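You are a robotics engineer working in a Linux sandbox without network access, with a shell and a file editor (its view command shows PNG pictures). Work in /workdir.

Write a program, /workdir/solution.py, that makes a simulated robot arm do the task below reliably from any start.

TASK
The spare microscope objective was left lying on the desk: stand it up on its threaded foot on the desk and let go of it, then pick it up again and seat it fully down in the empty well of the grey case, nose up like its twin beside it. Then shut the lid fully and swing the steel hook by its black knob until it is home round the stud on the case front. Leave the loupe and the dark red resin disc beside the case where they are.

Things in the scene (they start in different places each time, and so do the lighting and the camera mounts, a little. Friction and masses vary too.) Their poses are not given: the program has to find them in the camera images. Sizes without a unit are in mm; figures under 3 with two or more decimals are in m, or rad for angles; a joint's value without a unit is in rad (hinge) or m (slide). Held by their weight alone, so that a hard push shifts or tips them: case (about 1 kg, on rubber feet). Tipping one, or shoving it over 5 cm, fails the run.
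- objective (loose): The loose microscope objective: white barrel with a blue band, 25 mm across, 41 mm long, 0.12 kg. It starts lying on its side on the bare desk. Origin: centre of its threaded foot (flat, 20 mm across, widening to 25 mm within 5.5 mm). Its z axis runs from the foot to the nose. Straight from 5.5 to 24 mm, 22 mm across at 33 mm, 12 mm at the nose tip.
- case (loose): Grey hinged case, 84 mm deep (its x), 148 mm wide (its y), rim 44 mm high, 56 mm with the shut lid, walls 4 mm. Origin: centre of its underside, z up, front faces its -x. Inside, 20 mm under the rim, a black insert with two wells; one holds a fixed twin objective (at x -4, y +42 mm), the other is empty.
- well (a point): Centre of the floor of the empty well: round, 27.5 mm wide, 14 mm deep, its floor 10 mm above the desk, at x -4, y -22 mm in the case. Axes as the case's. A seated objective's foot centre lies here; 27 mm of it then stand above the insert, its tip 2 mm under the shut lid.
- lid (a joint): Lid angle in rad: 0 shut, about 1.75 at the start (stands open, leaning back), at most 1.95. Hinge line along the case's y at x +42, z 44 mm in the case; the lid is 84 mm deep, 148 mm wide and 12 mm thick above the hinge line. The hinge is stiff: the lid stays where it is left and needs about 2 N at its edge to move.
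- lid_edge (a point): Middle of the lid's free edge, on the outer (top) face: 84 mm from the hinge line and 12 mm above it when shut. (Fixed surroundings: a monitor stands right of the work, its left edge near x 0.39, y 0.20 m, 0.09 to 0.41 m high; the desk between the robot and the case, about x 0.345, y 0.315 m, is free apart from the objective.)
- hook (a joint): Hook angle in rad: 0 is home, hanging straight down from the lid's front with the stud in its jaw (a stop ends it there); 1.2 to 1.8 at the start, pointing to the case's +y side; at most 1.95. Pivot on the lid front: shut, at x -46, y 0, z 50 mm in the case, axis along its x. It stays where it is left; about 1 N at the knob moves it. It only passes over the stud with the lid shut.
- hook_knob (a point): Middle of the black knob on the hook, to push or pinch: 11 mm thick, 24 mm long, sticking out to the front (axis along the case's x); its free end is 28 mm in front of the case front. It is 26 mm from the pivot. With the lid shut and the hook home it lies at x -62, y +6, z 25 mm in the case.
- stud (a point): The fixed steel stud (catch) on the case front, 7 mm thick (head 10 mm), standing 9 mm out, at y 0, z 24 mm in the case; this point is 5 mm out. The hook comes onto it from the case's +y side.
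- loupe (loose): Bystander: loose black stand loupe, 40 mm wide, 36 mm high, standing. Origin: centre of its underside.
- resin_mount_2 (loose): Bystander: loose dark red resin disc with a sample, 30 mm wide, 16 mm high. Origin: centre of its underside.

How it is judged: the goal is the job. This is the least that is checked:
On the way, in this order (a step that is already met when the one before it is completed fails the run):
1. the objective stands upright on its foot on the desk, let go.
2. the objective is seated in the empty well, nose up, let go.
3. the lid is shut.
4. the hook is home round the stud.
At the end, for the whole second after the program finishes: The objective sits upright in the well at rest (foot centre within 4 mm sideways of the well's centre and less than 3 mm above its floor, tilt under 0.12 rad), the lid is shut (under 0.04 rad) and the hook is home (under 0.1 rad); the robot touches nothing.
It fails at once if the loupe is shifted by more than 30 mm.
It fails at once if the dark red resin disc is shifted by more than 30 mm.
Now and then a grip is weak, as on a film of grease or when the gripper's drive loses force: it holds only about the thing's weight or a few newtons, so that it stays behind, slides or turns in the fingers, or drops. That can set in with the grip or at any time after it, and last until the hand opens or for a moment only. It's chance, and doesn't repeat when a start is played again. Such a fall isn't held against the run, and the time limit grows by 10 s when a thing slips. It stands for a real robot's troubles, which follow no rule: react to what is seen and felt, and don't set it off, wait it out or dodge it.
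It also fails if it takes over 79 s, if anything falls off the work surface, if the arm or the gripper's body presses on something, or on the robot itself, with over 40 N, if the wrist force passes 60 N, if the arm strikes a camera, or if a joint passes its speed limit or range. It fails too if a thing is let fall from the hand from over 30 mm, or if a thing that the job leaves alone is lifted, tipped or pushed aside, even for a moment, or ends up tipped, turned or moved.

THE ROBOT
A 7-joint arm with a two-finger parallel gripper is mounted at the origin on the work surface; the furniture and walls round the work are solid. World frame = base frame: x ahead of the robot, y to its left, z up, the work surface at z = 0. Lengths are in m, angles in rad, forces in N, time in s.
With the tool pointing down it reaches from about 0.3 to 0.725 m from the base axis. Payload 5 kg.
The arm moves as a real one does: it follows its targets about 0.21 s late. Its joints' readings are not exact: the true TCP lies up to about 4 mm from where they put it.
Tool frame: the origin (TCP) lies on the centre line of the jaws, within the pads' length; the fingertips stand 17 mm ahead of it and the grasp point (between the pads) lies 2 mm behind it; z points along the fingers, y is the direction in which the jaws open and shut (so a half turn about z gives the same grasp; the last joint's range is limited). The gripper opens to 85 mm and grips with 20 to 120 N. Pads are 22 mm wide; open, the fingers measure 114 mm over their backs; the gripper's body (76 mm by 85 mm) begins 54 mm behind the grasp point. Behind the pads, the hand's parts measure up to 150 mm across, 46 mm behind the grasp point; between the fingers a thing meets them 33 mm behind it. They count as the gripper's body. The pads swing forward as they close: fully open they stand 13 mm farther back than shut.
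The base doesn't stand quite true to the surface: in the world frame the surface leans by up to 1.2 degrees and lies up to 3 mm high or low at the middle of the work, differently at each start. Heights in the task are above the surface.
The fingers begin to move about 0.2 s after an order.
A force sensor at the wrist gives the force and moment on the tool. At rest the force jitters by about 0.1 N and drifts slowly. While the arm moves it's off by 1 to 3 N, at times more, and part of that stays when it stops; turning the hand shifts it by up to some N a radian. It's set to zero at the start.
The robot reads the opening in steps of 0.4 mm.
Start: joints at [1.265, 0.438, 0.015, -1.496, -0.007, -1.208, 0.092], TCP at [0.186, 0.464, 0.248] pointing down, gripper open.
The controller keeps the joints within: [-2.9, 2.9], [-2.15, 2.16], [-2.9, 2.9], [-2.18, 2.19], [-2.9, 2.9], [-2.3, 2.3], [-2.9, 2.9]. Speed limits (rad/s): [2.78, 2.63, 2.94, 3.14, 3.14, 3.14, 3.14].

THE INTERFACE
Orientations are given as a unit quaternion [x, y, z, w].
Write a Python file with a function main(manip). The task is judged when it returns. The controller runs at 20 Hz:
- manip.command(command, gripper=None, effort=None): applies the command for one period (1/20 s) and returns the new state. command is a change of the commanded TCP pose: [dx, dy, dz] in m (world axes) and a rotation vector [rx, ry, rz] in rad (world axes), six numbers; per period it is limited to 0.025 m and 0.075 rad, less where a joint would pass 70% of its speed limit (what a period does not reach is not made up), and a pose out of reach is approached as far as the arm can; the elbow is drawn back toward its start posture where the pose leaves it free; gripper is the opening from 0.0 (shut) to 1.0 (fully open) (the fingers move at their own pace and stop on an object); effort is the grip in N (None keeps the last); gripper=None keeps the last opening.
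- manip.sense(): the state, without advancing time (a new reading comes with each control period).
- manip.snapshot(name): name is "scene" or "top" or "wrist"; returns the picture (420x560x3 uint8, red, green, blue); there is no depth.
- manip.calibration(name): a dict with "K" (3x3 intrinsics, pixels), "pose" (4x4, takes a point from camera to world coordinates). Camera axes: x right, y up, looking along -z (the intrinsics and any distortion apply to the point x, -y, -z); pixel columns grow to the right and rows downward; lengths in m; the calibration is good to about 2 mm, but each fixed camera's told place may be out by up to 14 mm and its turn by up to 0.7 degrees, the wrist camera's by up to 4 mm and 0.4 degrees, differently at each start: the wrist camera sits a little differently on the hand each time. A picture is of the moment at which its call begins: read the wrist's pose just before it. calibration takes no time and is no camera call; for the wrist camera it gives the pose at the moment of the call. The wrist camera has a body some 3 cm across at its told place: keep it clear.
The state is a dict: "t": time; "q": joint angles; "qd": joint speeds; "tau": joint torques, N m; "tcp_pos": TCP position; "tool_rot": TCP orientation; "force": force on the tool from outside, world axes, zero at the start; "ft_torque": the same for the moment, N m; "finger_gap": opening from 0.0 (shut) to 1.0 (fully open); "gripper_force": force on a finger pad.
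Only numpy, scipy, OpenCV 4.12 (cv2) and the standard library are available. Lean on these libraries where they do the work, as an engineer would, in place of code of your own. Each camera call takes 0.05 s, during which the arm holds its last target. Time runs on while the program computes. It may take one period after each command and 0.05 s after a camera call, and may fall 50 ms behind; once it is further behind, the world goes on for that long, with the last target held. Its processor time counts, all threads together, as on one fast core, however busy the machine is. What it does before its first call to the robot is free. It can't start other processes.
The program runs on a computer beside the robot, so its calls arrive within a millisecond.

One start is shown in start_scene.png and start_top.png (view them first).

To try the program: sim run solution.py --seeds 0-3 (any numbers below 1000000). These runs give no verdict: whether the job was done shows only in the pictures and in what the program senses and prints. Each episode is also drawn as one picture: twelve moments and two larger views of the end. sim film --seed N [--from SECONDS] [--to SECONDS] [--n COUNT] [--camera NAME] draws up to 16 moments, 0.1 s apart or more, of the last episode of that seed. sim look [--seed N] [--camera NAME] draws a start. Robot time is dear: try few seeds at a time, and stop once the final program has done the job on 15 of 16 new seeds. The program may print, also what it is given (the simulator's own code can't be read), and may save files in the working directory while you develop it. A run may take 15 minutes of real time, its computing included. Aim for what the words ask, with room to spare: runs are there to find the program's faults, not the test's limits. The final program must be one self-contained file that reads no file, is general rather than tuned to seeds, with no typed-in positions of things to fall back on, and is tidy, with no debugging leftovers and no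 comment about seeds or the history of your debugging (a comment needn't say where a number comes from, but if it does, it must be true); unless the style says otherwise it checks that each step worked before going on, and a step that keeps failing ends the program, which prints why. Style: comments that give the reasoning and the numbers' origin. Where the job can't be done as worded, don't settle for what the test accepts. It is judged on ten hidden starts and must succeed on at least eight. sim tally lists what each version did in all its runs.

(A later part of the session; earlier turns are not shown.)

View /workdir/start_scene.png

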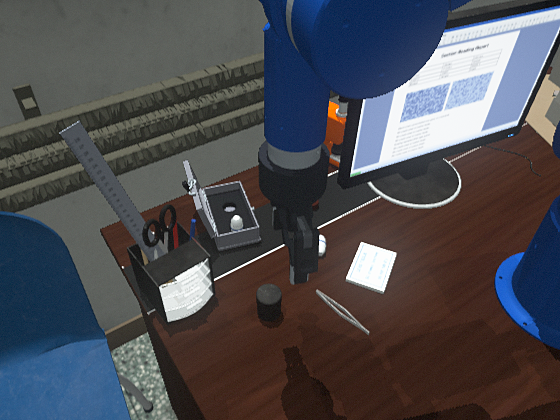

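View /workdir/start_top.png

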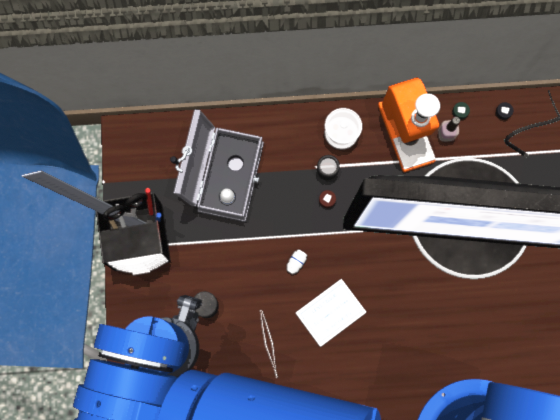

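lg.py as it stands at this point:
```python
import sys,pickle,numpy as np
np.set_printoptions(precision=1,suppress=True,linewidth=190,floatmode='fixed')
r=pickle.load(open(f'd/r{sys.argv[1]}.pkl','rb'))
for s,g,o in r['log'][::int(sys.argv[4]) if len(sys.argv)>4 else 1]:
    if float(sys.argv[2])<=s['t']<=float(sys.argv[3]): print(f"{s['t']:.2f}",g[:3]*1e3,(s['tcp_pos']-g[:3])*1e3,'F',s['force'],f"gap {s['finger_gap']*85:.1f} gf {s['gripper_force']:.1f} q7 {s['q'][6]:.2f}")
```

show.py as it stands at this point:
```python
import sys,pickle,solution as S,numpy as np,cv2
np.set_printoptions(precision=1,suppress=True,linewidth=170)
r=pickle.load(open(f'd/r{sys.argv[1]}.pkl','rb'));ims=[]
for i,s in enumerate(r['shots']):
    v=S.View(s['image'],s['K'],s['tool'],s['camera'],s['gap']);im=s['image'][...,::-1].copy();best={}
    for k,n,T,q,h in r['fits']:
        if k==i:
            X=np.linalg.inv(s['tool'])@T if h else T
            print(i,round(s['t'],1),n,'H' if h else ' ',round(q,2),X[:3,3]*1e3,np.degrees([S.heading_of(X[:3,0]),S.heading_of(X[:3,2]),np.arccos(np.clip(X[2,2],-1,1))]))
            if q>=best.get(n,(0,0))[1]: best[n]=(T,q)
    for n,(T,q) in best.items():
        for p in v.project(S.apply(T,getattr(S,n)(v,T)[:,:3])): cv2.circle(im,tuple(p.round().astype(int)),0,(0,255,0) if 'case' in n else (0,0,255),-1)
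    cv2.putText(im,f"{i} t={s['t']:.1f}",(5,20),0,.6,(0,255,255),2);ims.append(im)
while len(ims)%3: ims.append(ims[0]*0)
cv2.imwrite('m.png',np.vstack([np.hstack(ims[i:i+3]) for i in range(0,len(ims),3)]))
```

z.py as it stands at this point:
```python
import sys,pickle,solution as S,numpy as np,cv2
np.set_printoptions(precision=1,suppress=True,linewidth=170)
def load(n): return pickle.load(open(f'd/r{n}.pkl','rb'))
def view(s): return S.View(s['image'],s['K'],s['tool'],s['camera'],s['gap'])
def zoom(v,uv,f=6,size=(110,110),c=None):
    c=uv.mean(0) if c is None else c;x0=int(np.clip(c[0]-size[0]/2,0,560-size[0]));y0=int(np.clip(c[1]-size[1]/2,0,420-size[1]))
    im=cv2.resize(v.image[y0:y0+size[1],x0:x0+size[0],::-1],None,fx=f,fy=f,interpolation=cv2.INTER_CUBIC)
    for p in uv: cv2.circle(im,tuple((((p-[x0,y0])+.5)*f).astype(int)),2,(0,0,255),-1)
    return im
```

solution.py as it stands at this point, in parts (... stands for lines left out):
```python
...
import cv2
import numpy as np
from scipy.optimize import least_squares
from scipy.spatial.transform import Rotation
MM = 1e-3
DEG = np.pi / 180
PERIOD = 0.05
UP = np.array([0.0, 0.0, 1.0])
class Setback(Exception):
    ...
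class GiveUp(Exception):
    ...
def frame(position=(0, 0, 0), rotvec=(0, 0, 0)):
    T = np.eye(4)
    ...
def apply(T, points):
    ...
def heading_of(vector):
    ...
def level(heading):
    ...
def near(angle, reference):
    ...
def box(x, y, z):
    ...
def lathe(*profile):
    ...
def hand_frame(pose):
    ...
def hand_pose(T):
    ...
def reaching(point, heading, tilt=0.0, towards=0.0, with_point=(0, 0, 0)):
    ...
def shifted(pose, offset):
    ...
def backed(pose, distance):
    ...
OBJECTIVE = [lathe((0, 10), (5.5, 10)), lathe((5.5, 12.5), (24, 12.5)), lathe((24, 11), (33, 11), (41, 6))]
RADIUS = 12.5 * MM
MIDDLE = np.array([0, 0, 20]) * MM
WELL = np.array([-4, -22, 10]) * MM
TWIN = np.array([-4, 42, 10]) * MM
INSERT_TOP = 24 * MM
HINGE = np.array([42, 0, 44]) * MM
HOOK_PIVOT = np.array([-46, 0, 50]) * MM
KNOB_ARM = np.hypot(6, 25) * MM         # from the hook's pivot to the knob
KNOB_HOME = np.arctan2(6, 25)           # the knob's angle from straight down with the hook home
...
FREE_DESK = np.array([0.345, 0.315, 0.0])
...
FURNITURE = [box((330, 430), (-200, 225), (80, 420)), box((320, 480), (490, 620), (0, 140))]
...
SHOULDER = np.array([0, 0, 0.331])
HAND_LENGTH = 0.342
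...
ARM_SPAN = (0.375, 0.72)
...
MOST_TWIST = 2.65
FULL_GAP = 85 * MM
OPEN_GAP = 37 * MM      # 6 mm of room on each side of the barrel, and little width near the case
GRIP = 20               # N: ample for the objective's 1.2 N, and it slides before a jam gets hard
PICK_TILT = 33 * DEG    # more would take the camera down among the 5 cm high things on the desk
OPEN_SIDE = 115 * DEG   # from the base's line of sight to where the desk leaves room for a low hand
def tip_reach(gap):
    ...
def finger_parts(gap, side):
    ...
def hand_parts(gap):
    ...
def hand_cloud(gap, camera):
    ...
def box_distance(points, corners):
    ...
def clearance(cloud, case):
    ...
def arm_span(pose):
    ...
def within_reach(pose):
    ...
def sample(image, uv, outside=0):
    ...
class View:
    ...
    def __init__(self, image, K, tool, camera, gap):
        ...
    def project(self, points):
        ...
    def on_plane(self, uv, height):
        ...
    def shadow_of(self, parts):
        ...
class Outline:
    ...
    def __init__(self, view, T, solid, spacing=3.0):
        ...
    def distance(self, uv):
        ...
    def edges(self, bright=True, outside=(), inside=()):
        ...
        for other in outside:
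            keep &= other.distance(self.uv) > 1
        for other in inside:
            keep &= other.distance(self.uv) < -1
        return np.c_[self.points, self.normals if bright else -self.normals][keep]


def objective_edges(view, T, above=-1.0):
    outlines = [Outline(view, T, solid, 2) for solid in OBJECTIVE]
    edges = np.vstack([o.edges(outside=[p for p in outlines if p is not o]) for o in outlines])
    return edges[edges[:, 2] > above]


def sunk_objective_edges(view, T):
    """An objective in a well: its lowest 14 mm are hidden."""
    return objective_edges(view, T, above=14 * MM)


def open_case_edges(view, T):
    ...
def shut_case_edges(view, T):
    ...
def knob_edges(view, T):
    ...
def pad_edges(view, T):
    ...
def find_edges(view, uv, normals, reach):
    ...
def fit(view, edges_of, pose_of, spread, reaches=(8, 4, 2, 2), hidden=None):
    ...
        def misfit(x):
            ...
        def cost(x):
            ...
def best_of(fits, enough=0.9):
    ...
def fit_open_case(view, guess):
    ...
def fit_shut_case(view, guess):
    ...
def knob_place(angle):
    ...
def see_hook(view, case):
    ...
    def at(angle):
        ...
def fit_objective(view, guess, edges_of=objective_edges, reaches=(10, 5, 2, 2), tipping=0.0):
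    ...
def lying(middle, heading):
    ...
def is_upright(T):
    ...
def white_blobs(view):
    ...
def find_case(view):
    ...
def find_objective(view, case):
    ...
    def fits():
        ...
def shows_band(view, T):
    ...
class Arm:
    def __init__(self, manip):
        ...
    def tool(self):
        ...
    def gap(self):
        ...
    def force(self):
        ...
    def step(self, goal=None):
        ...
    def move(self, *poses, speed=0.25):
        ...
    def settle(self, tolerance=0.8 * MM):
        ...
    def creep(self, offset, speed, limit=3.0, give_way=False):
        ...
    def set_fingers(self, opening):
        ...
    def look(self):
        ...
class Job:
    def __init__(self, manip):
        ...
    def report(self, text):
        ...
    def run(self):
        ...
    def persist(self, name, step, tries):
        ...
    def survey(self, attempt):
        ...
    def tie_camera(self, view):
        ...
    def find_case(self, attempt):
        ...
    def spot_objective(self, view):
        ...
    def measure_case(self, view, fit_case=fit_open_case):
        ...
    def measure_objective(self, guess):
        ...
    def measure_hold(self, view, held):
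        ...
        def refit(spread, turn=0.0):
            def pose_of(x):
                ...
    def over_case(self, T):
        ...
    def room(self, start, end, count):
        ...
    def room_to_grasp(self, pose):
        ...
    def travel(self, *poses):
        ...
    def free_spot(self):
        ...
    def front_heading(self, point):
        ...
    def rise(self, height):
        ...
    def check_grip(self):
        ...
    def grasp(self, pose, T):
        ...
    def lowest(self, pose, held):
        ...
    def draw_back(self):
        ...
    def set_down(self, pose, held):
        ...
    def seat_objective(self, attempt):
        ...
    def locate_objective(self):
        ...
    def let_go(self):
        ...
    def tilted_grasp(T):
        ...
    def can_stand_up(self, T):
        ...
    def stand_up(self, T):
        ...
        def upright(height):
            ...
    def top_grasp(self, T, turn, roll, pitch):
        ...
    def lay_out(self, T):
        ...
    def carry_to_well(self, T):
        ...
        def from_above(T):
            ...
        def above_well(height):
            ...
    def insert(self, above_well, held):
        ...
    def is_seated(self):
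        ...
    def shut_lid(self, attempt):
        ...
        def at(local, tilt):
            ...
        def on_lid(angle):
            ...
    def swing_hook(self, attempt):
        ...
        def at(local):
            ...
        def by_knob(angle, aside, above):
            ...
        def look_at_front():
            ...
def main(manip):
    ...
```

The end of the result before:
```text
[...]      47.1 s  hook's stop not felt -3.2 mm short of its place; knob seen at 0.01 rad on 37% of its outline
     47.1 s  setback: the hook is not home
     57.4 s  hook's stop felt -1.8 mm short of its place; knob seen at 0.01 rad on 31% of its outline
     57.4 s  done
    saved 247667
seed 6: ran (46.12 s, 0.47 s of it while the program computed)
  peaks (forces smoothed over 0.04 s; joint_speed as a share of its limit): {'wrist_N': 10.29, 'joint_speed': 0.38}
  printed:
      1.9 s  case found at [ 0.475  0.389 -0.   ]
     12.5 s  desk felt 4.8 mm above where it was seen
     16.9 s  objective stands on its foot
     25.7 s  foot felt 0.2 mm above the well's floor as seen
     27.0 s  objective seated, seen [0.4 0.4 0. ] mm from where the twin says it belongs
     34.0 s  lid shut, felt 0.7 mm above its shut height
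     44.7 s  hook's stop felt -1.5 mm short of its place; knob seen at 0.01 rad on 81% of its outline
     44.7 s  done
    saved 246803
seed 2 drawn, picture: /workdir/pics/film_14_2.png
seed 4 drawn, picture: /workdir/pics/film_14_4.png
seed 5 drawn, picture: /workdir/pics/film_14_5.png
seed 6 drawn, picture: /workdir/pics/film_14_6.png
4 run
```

```bash
cd /workdir; python3 lg.py 247667 42 45.5 2; python3 lg.py 247667 53.5 55.5 2; python3 lg.py 247611 50.5 52.5 2; for n in 247667 247611 246641 246803; do python3 show.py $n | grep -E " H |shut|open"; done; python3 - <<'E'
from z import *
from solution import *
np.set_printoptions(precision=2)
for n in (247667,247611,246641,246803):
    r=load(n)
    for k,nm,T,q,h in r['fits']:
        if h and nm=='objective_edges':
            v=view(r['shots'][k]);H=np.linalg.inv(v.tool)@T
            if H[2,2]<-.9 or H[2,2]>-.3: continue
            m=apply(H,MIDDLE)
            T2,q2=fit(v,objective_edges,lambda x:v.tool@frame(m*[1,0,1]+x[:3],(0,x[3],0))@frame(-m)@H,[.003,.0003,.003,.1],(10,5,2,2),v.shadow_of(finger_parts(v.gap,1)))
            print(n,k,round(q,2),round(q2,2),'shift in objective frame',(np.linalg.inv(T)@T2)[:3,3]*1e3)
    L=r['log'];i=[j for j,l in enumerate(L) if l[0]['gripper_force']>5][0]
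    print([ (round(l[0]['tcp_pos'][2]*1e3,1),round(l[0]['finger_gap']*85,1),round(l[0]['force'][2],1)) for l in L[i-6:i+4]].__repr__().replace('np.float64',''))
E
```

```text
42.03 [439.7 343.1  32.0] [-0.9 -0.6  0.6] F [-0.5 -1.3  0.2] gap -0.0 gf 0.3 q7 2.62
42.13 [439.7 343.1  32.0] [-0.8 -0.5  0.6] F [-0.6 -1.4  0.3] gap -0.0 gf 0.3 q7 2.62
42.23 [439.7 343.1  32.0] [-0.3 -0.1  0.6] F [-0.6 -1.1  0.0] gap -0.0 gf 0.3 q7 2.62
42.33 [439.9 343.1  32.0] [-0.3  0.1  0.5] F [-0.6 -1.2  0.2] gap -0.0 gf 0.3 q7 2.62
42.43 [440.2 343.0  32.0] [-0.4  0.3  0.5] F [-0.5 -1.4 -0.1] gap -0.0 gf 0.3 q7 2.62
42.53 [440.4 342.9  32.0] [-0.5  0.6  0.5] F [-0.7 -1.1  0.0] gap -0.0 gf 0.3 q7 2.62
42.63 [440.7 342.8  32.0] [-0.6  0.8  0.5] F [-0.6 -1.3  0.1] gap -0.0 gf 0.3 q7 2.62
42.73 [441.0 342.7  32.0] [-0.6  1.1  0.5] F [-0.9 -1.0  0.0] gap -0.0 gf 0.3 q7 2.62
42.83 [441.3 342.6  32.0] [-0.4  0.9  0.5] F [-0.8 -0.7 -0.2] gap -0.0 gf 0.3 q7 2.62
42.93 [441.6 342.5  32.0] [-0.1  0.8  0.5] F [-0.6 -0.9 -0.2] gap -0.0 gf 0.3 q7 2.62
43.03 [441.8 342.4  32.0] [-0.0  0.9  0.5] F [-0.5 -0.8 -0.2] gap -0.0 gf 0.3 q7 2.62
43.13 [442.1 342.3  32.0] [0.0 1.0 0.5] F [-0.8 -1.0 -0.2] gap -0.0 gf 0.3 q7 2.62
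43.23 [442.4 342.2  32.0] [0.1 1.1 0.6] F [-0.6 -1.0 -0.2] gap -0.0 gf 0.3 q7 2.62
43.33 [442.7 342.1  32.0] [0.2 1.2 0.6] F [-0.5 -0.8 -0.3] gap -0.0 gf 0.3 q7 2.62
43.43 [442.9 342.0  32.0] [0.3 1.2 0.6] F [-0.6 -0.9 -0.2] gap -0.0 gf 0.3 q7 2.61
43.53 [443.2 341.9  32.0] [0.4 1.3 0.6] F [-0.7 -0.9 -0.1] gap -0.0 gf 0.3 q7 2.61
43.63 [443.5 341.8  32.0] [0.5 1.4 0.6] F [-0.6 -0.9 -0.3] gap -0.0 gf 0.3 q7 2.61
43.73 [443.8 341.7  32.0] [0.6 1.4 0.6] F [-0.1 -0.4 -0.4] gap -0.0 gf 0.3 q7 2.61
43.83 [444.1 341.6  32.0] [0.1 1.0 0.6] F [-0.2 -0.3 -0.0] gap -0.0 gf 0.2 q7 2.61
43.93 [444.3 341.5  32.0] [0.0 0.8 0.6] F [-0.3 -0.4  0.2] gap -0.0 gf 0.3 q7 2.61
44.03 [444.6 341.4  32.0] [-0.1  0.7  0.6] F [-0.4 -0.2  0.1] gap -0.0 gf 0.3 q7 2.61
44.13 [444.9 341.3  32.0] [-0.2  0.6  0.6] F [-0.3 -0.4 -0.1] gap -0.0 gf 0.3 q7 2.61
44.23 [445.2 341.2  31.9] [-0.3  0.5  0.5] F [-0.4 -0.5 -0.1] gap -0.0 gf 0.3 q7 2.61
44.33 [445.5 341.1  31.9] [-0.3  0.4  0.5] F [-0.5 -0.6 -0.1] gap -0.0 gf 0.3 q7 2.61
44.43 [445.7 341.0  31.9] [-0.3  0.4  0.5] F [-0.5 -0.5 -0.2] gap -0.0 gf 0.3 q7 2.61
44.53 [446.0 340.9  31.9] [-0.3  0.3  0.5] F [-0.5 -0.6 -0.2] gap -0.0 gf 0.3 q7 2.61
44.63 [446.3 340.8  31.9] [-0.3  0.3  0.6] F [-0.6 -0.5 -0.3] gap -0.0 gf 0.4 q7 2.61
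44.73 [446.6 340.7  31.9] [-0.4  0.3  0.5] F [-2.1  0.6 -0.5] gap -0.0 gf 1.2 q7 2.61
44.83 [446.9 340.6  31.9] [-0.4  0.3  0.5] F [-2.4  0.5 -0.4] gap -0.0 gf 1.3 q7 2.61
44.93 [447.1 340.5  31.9] [-0.4  0.2  0.5] F [-2.5  0.6 -0.6] gap -0.0 gf 1.3 q7 2.61
45.03 [447.3 340.5  31.9] [-0.2  0.1  0.5] F [-2.5  0.4 -0.8] gap -0.0 gf 1.2 q7 2.61
45.13 [447.3 340.5  31.9] [ 0.1 -0.0  0.5] F [-2.4  0.3 -0.7] gap -0.0 gf 1.2 q7 2.61
45.23 [447.2 340.5  31.9] [ 0.4 -0.1  0.5] F [-2.5  0.2 -0.7] gap -0.0 gf 1.2 q7 2.61
45.33 [445.4 341.1  31.9] [ 2.1 -0.8  0.5] F [-2.5  0.2 -0.7] gap -0.0 gf 1.2 q7 2.61
45.43 [441.1 342.6  32.0] [ 6.4 -2.2  0.4] F [-2.2  0.1 -0.8] gap -0.0 gf 1.1 q7 2.61
53.53 [443.0 341.6  32.0] [0.0 0.4 0.6] F [ 0.1 -1.1  0.1] gap 0.0 gf 0.0 q7 2.60
53.63 [443.2 341.5  32.0] [0.1 0.5 0.6] F [ 0.2 -1.0  0.1] gap 0.0 gf 0.0 q7 2.60
53.73 [443.5 341.4  32.0] [0.2 0.6 0.6] F [ 0.2 -1.2  0.1] gap 0.0 gf 0.0 q7 2.60
53.83 [443.8 341.3  32.0] [-0.1  1.3  0.5] F [-0.0 -0.8  0.0] gap 0.0 gf 0.0 q7 2.60
53.93 [444.1 341.2  32.0] [-0.2  1.6  0.5] F [ 0.0 -1.1  0.1] gap 0.0 gf 0.0 q7 2.60
54.03 [444.4 341.1  32.0] [-0.0  1.6  0.5] F [ 0.2 -1.1  0.2] gap 0.0 gf 0.0 q7 2.60
54.13 [444.6 341.0  32.0] [0.1 1.6 0.5] F [-0.0 -0.9  0.1] gap 0.0 gf 0.0 q7 2.60
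54.23 [444.9 340.9  31.9] [0.3 1.6 0.6] F [ 0.1 -1.1  0.2] gap 0.0 gf 0.0 q7 2.60
54.33 [445.2 340.8  31.9] [0.5 1.5 0.6] F [ 0.6 -0.5  0.1] gap 0.0 gf 0.0 q7 2.60
54.43 [445.5 340.7  31.9] [-0.1  1.0  0.5] F [ 0.2 -0.9  0.1] gap 0.0 gf 0.0 q7 2.60
54.53 [445.8 340.6  31.9] [-0.2  0.8  0.5] F [ 0.2 -0.9  0.2] gap 0.0 gf 0.0 q7 2.60
54.63 [446.0 340.5  31.9] [-0.3  0.7  0.5] F [ 0.1 -1.0 -0.1] gap 0.0 gf 0.0 q7 2.60
54.73 [446.3 340.4  31.9] [-0.3  0.6  0.5] F [ 0.0 -1.0  0.0] gap 0.0 gf 0.0 q7 2.60
54.83 [446.6 340.4  31.9] [-0.3  0.5  0.5] F [ 0.1 -0.9 -0.0] gap 0.0 gf 0.0 q7 2.60
54.93 [446.9 340.3  31.9] [-0.3  0.5  0.6] F [-0.0 -1.0  0.1] gap 0.0 gf 0.0 q7 2.60
55.03 [447.2 340.2  31.9] [-0.3  0.4  0.6] F [ 0.1 -0.9  0.1] gap 0.0 gf 0.0 q7 2.60
55.13 [447.5 340.1  31.9] [-0.3  0.3  0.6] F [ 0.1 -1.0 -0.1] gap 0.0 gf 0.0 q7 2.60
55.23 [447.7 340.0  31.9] [-0.4  0.3  0.5] F [-1.0  0.1 -0.3] gap -0.0 gf 0.6 q7 2.60
55.33 [448.0 339.9  31.9] [-0.5  0.3  0.5] F [-2.4  1.1 -0.3] gap -0.0 gf 1.4 q7 2.60
55.43 [447.3 340.1  31.9] [ 0.5 -0.1  0.5] F [-2.4  0.8 -0.2] gap -0.0 gf 1.3 q7 2.60
50.58 [410.8 334.7  32.0] [0.1 0.7 0.6] F [-1.4  0.4 -0.2] gap -0.0 gf 0.3 q7 2.66
50.67 [411.1 334.6  32.0] [0.2 0.7 0.6] F [-1.4  0.1 -0.5] gap -0.0 gf 0.3 q7 2.66
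50.77 [411.4 334.5  32.0] [0.3 0.8 0.6] F [-1.4  0.5 -0.4] gap -0.0 gf 0.3 q7 2.66
50.88 [411.6 334.4  32.0] [0.3 1.0 0.6] F [-1.1 -0.1  0.1] gap -0.0 gf 0.3 q7 2.66
50.98 [411.9 334.2  32.0] [0.1 1.6 0.5] F [-0.8  0.1 -0.0] gap -0.0 gf 0.1 q7 2.66
51.08 [412.2 334.1  32.0] [0.1 1.7 0.5] F [-1.4  0.2 -0.3] gap -0.0 gf 0.3 q7 2.66
51.17 [412.5 334.0  32.0] [0.1 1.7 0.5] F [-1.3  0.4 -0.4] gap -0.0 gf 0.3 q7 2.66
51.27 [412.7 333.9  32.0] [-0.0  1.5  0.5] F [-0.9  0.8  0.1] gap -0.0 gf 0.2 q7 2.66
51.38 [413.0 333.8  32.0] [-0.2  1.3  0.5] F [-1.1  1.0 -0.1] gap -0.0 gf 0.3 q7 2.66
51.48 [413.3 333.7  32.0] [-0.4  1.2  0.5] F [-1.0  1.0  0.1] gap -0.0 gf 0.3 q7 2.66
51.58 [413.5 333.6  32.0] [-0.5  1.1  0.5] F [-1.0  1.1 -0.0] gap -0.0 gf 0.3 q7 2.66
51.67 [413.8 333.5  32.0] [-0.5  0.9  0.5] F [-1.0  0.9 -0.1] gap -0.0 gf 0.3 q7 2.66
51.77 [414.1 333.3  32.0] [-0.6  0.9  0.5] F [-1.1  1.0 -0.1] gap -0.0 gf 0.3 q7 2.65
51.88 [414.4 333.2  32.0] [-0.6  0.8  0.5] F [-1.3  1.0 -0.2] gap -0.0 gf 0.3 q7 2.65
51.98 [414.6 333.1  32.0] [-0.6  0.7  0.5] F [-1.2  0.9 -0.2] gap -0.0 gf 0.3 q7 2.65
52.08 [414.9 333.0  32.0] [-0.5  0.6  0.5] F [-0.9  0.7 -0.2] gap -0.0 gf 0.3 q7 2.65
52.17 [415.2 332.9  32.0] [-0.4  0.5  0.5] F [-1.3  1.0 -0.2] gap -0.0 gf 0.4 q7 2.65
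52.27 [415.5 332.8  32.0] [-0.5  0.5  0.5] F [-2.8  2.2 -0.8] gap -0.0 gf 1.2 q7 2.65
52.38 [415.0 333.0  32.0] [0.2 0.2 0.5] F [-3.4  2.5 -0.7] gap -0.0 gf 1.5 q7 2.65
52.48 [414.0 333.4  32.0] [ 1.3 -0.3  0.5] F [-3.8  2.5 -0.6] gap -0.0 gf 1.6 q7 2.65
0 1.8 pad_edges H 0.99 [ 2.5  0.6 -2.2] [ -0.  -26.3   0. ]
1 1.8 open_case_edges   0.23 [537.2 379.7   1.6] [ 71.5 103.4   0.4]
1 1.8 open_case_edges   0.29 [531.3 383.2  16.9] [ 70.6 -81.1   0.2]
1 1.8 open_case_edges   0.21 [540.8 378.5  -6.7] [ 70.8 164.6   0.1]
1 1.8 open_case_edges   0.25 [489.5 399.3   0.7] [ 73.1 -80.5   0.5]
1 1.8 open_case_edges   0.21 [489.9 400.6   2.1] [  75.3 -104.8    0. ]
1 1.8 open_case_edges   0.23 [489.8 399.3  -0.1] [ 73.1 -89.1   0.5]
1 1.8 open_case_edges   0.0 [796.  187.3   0. ] [8. 0. 0.]
1 1.8 open_case_edges   0.0 [796.  187.3   4. ] [8. 0. 0.]
1 1.8 open_case_edges   0.0 [796.  187.3  -4. ] [8. 0. 0.]
2 2.9 open_case_edges   0.77 [487.5 399.4   1.8] [70.6 56.1  0.2]
2 2.9 open_case_edges   0.77 [487.4 399.5   2.1] [70.6 38.1  0.2]
2 2.9 open_case_edges   0.77 [487.7 399.2   1.4] [70.6 66.7  0.1]
4 12.1 objective_edges H 0.85 [-11.3   0.1  21.5] [  0.2  -0.  123.3]
6 22.6 objective_edges H 0.62 [-0.4  0.  32.9] [-117.8    6.7  179.6]
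6 22.6 objective_edges H 0.66 [ 0.1  0.4 31.1] [-117.8    1.4  178.2]
6 22.6 objective_edges H 0.39 [ 1.9 -0.1 29.6] [-117.4  179.8  168.5]
6 22.6 objective_edges H 0.66 [ 0.1  0.4 30.9] [-117.8    1.2  177.8]
6 22.6 objective_edges H 0.36 [ 2.6 -0.1 29.6] [-117.1  179.8  165.7]
6 22.6 objective_edges H 0.34 [-16.4   0.2  29.6] [-111.7    0.1  139. ]
6 22.6 open_case_edges   0.85 [489.1 397.7  -2.8] [ 70.6 -42.3   1. ]
6 22.6 open_case_edges   0.55 [485.  397.1   7. ] [  70.6 -105.4    0.2]
6 22.6 open_case_edges   0.84 [489.1 397.7  -2.8] [ 70.6 -43.4   1. ]
7 28.7 open_case_edges   0.89 [489.2 397.9  -2.6] [ 70.6 -58.1   1. ]
7 28.7 open_case_edges   0.89 [489.2 397.9  -2.6] [ 70.6 -58.8   1. ]
7 28.7 open_case_edges   0.89 [489.2 397.9  -2.6] [ 70.6 -57.7   1. ]
8 37.1 shut_case_edges   0.95 [489.  398.3  -2.6] [ 70.7 -58.1   1. ]
9 47.1 shut_case_edges   1.0 [489.9 397.9  -2.6] [ 71.1 -58.1   1. ]
10 47.7 shut_case_edges   1.0 [489.8 397.9  -2.6] [ 71.3 -58.1   1. ]
11 57.4 shut_case_edges   1.0 [490.  397.7  -2.6] [ 71.2 -58.1   1. ]
0 1.7 pad_edges H 1.0 [-3.3  0.2 -3.6] [  0.  -60.8   0. ]
1 1.8 open_case_edges   0.86 [460.9 388.5   0.1] [67.5 94.4  0.2]
1 1.8 open_case_edges   0.87 [460.8 388.4   0.3] [67.5 76.6  0.3]
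1 1.8 open_case_edges   0.87 [460.9 388.4   0. ] [67.5 97.8  0.2]
3 7.6 objective_edges H 0.73 [-15.   -0.1   8.9] [-3.  -0.  92.1]
5 19.7 objective_edges H 0.81 [-11.7   0.3  20.9] [  0.2   0.  123.8]
7 30.8 objective_edges H 0.73 [ 0.5  0.3 34.2] [-96.8  -1.4 179.9]
7 30.8 open_case_edges   0.89 [460.7 387.6  -2.5] [ 67.4 -63.2   0.8]
7 30.8 open_case_edges   0.89 [460.7 387.6  -2.5] [ 67.4 -63.6   0.8]
7 30.8 open_case_edges   0.89 [460.7 387.6  -2.5] [ 67.4 -62.6   0.8]
8 37.0 open_case_edges   0.89 [460.6 387.7  -2.4] [ 67.5 -76.5   0.8]
8 37.0 open_case_edges   0.89 [460.6 387.6  -2.4] [ 67.5 -76.8   0.8]
8 37.0 open_case_edges   0.89 [460.6 387.7  -2.4] [ 67.5 -75.6   0.8]
9 44.7 shut_case_edges   0.82 [460.5 388.2  -2.4] [ 67.6 -76.5   0.8]
10 54.3 shut_case_edges   0.93 [460.6 388.1  -2.4] [ 67.6 -76.5   0.8]
0 1.8 pad_edges H 1.0 [ 0.2 -0.4 -0.6] [-0. 57.  0.]
1 1.8 open_case_edges   0.77 [496.1 392.4   0.5] [ 67.9 -32.4   0.5]
1 1.8 open_case_edges   0.78 [495.9 392.5   0.8] [ 67.9 -30.6   0.7]
1 1.8 open_case_edges   0.77 [496.  392.4   0.4] [ 67.9 -32.5   0.5]
3 10.2 objective_edges H 0.73 [-10.9   0.   22.2] [  0.    0.  123.7]
5 21.3 objective_edges H 0.73 [ 0.7  0.5 34.2] [-117.4   -0.8  179.7]
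5 21.3 open_case_edges   0.91 [496.6 392.2  -0.8] [67.9 -8.6  0.7]
6 27.1 open_case_edges   0.96 [496.6 392.3  -0.7] [ 67.8 -13.6   0.6]
7 35.0 shut_case_edges   0.95 [496.8 392.9  -0.7] [ 67.6 -13.6   0.6]
8 44.7 shut_case_edges   1.0 [496.8 392.9  -0.7] [ 67.8 -13.6   0.6]
0 1.8 pad_edges H 1.0 [-0.6  0.8 -6.7] [   0. -115.    0.]
1 1.9 open_case_edges   0.65 [475.4 388.7  -0.6] [ 72.3 -28.6   0.5]
1 1.9 open_case_edges   0.65 [475.3 388.8  -0.4] [ 72.3 -27.4   0.7]
1 1.9 open_case_edges   0.65 [475.5 388.7  -0.7] [ 72.3 -31.9   0.5]
3 10.8 objective_edges H 0.81 [-11.6   0.3  22.2] [  0.    0.  123.7]
5 21.4 objective_edges H 0.71 [-0.9  0.5 32.1] [-98.6   6.4 179.2]
5 21.4 open_case_edges   0.96 [475.7 388.5  -1. ] [ 72.3 -17.2   1.1]
6 27.0 open_case_edges   0.94 [475.7 388.6  -0.8] [ 72.3 -24.5   0.9]
7 35.1 shut_case_edges   0.95 [475.8 389.6  -0.8] [ 72.1 -24.5   0.9]
8 44.7 shut_case_edges   1.0 [476.  389.4  -0.8] [ 72.1 -24.5   0.9]
247667 4 0.85 0.86 shift in objective frame [ 0.13  0.06 -0.25]
247667 6 0.34 0.4 shift in objective frame [ 0.13 -0.19 -0.87]
[((19.2), 37.1, (-0.3)), ((19.2), 37.1, (-0.5)), ((19.2), 37.1, (-0.4)), ((19.2), 37.1, (-0.5)), ((19.2), 37.1, (-0.4)), ((19.3), 31.2, (-0.5)), ((19.4), 23.8, (1.3)), ((19.5), 23.0, (-0.6)), ((19.5), 23.0, (-1.8)), ((19.6), 23.0, (-1.9))]
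247611 5 0.81 0.83 shift in objective frame [ 0.5   0.25 -1.17]
[((15.5), 37.1, (0.2)), ((15.5), 37.1, (0.1)), ((15.5), 37.1, (0.1)), ((15.5), 37.1, (0.3)), ((15.6), 37.1, (0.1)), ((15.7), 31.2, (0.1)), ((15.8), 23.8, (1.0)), ((15.9), 23.4, (-0.1)), ((16.0), 23.4, (-1.0)), ((16.1), 23.4, (-1.1))]
246641 3 0.73 0.85 shift in objective frame [ 0.99  0.37 -1.54]
[((24.8), 37.1, (0.3)), ((24.8), 37.1, (0.0)), ((24.8), 37.1, (0.1)), ((24.9), 37.1, (0.2)), ((24.9), 37.1, (0.2)), ((25.0), 31.2, (0.2)), ((25.1), 23.8, (1.3)), ((25.2), 23.0, (0.9)), ((25.2), 23.0, (-1.0)), ((25.3), 23.0, (-1.1))]
246803 3 0.81 0.79 shift in objective frame [ 0.45  0.2  -0.92]
[((24.6), 37.1, (-0.4)), ((24.7), 37.1, (-0.3)), ((24.7), 37.1, (-0.3)), ((24.7), 37.1, (-0.4)), ((24.7), 37.1, (-0.3)), ((24.8), 31.2, (-0.6)), ((25.0), 23.8, (1.5)), ((25.1), 23.0, (-0.4)), ((25.1), 23.0, (-1.7)), ((25.2), 23.0, (-1.5))]
```

```bash
cd /workdir; python3 - <<'E'
from z import *
from solution import *
np.set_printoptions(precision=1)
for n,ts in ((247667,(13.9,27.4,35.3)),(247611,(10.3,21.4,35.6)),(246641,(11.8,25.7)),(246803,(12.5,25.7))):
    L=load(n)['log']
    for t in ts:
        i=int(np.argmin([abs(l[0]['t']-t) for l in L]))
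        b=[l[0] for l in L[i-9:i-4]];a=max([l[0] for l in L[i-2:i+5]],key=lambda s:s['force'][2])
        F=a['force']-np.mean([s['force'] for s in b],0);M=a['ft_torque']-np.mean([s['ft_torque'] for s in b],0)
        Rm=Rotation.from_quat(a['tool_rot']).as_matrix();F=Rm.T@F;M=Rm.T@M
        r0=np.cross(F,M)/(F@F);print(n,t,'F tool',F,'M',M*1e3,'line: x at z=0', (r0-F*r0[2]/F[2])*1e3)
E
```

```text
247667 13.9 F tool [ 4.1  0.2 -4.1] M [ 24.5 786.5  28. ] line: x at z=0 [190.6  -2.4   0. ]
247667 27.4 F tool [  4.3   3.7 -11.3] M [-881.8  803.1  -78.2] line: x at z=0 [71.2 78.3  0. ]
247667 35.3 F tool [ 2.1  1.8 -8.7] M [-396.9  371.4   17.4] line: x at z=0 [43.3 44.6  0. ]
247611 10.3 F tool [  1.5  -3.2 -18.5] M [611.8 327.1  -5.3] line: x at z=0 [ 17.7 -33.    0. ]
247611 21.4 F tool [ 3.7  0.  -4.8] M [ 39.3 706.4  32.4] line: x at z=0 [147.8  -8.3   0. ]
247611 35.6 F tool [  2.    2.2 -10.9] M [-458.1  384.2  -14.5] line: x at z=0 [35.  42.2  0. ]
246641 11.8 F tool [ 3.7 -0.  -4. ] M [ 56.1 661.3  31.1] line: x at z=0 [164.3 -12.1   0. ]
246641 25.7 F tool [ 1.4  1.4 -9.3] M [-350.3  245.8    1.7] line: x at z=0 [26.7 37.4  0. ]
246803 12.5 F tool [ 4.  -0.5 -4. ] M [112.2 749.1  20.3] line: x at z=0 [188.  -27.8   0. ]
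246803 25.7 F tool [  3.    3.  -11.1] M [-764.1  611.   -40.6] line: x at z=0 [55.1 68.9  0. ]
```

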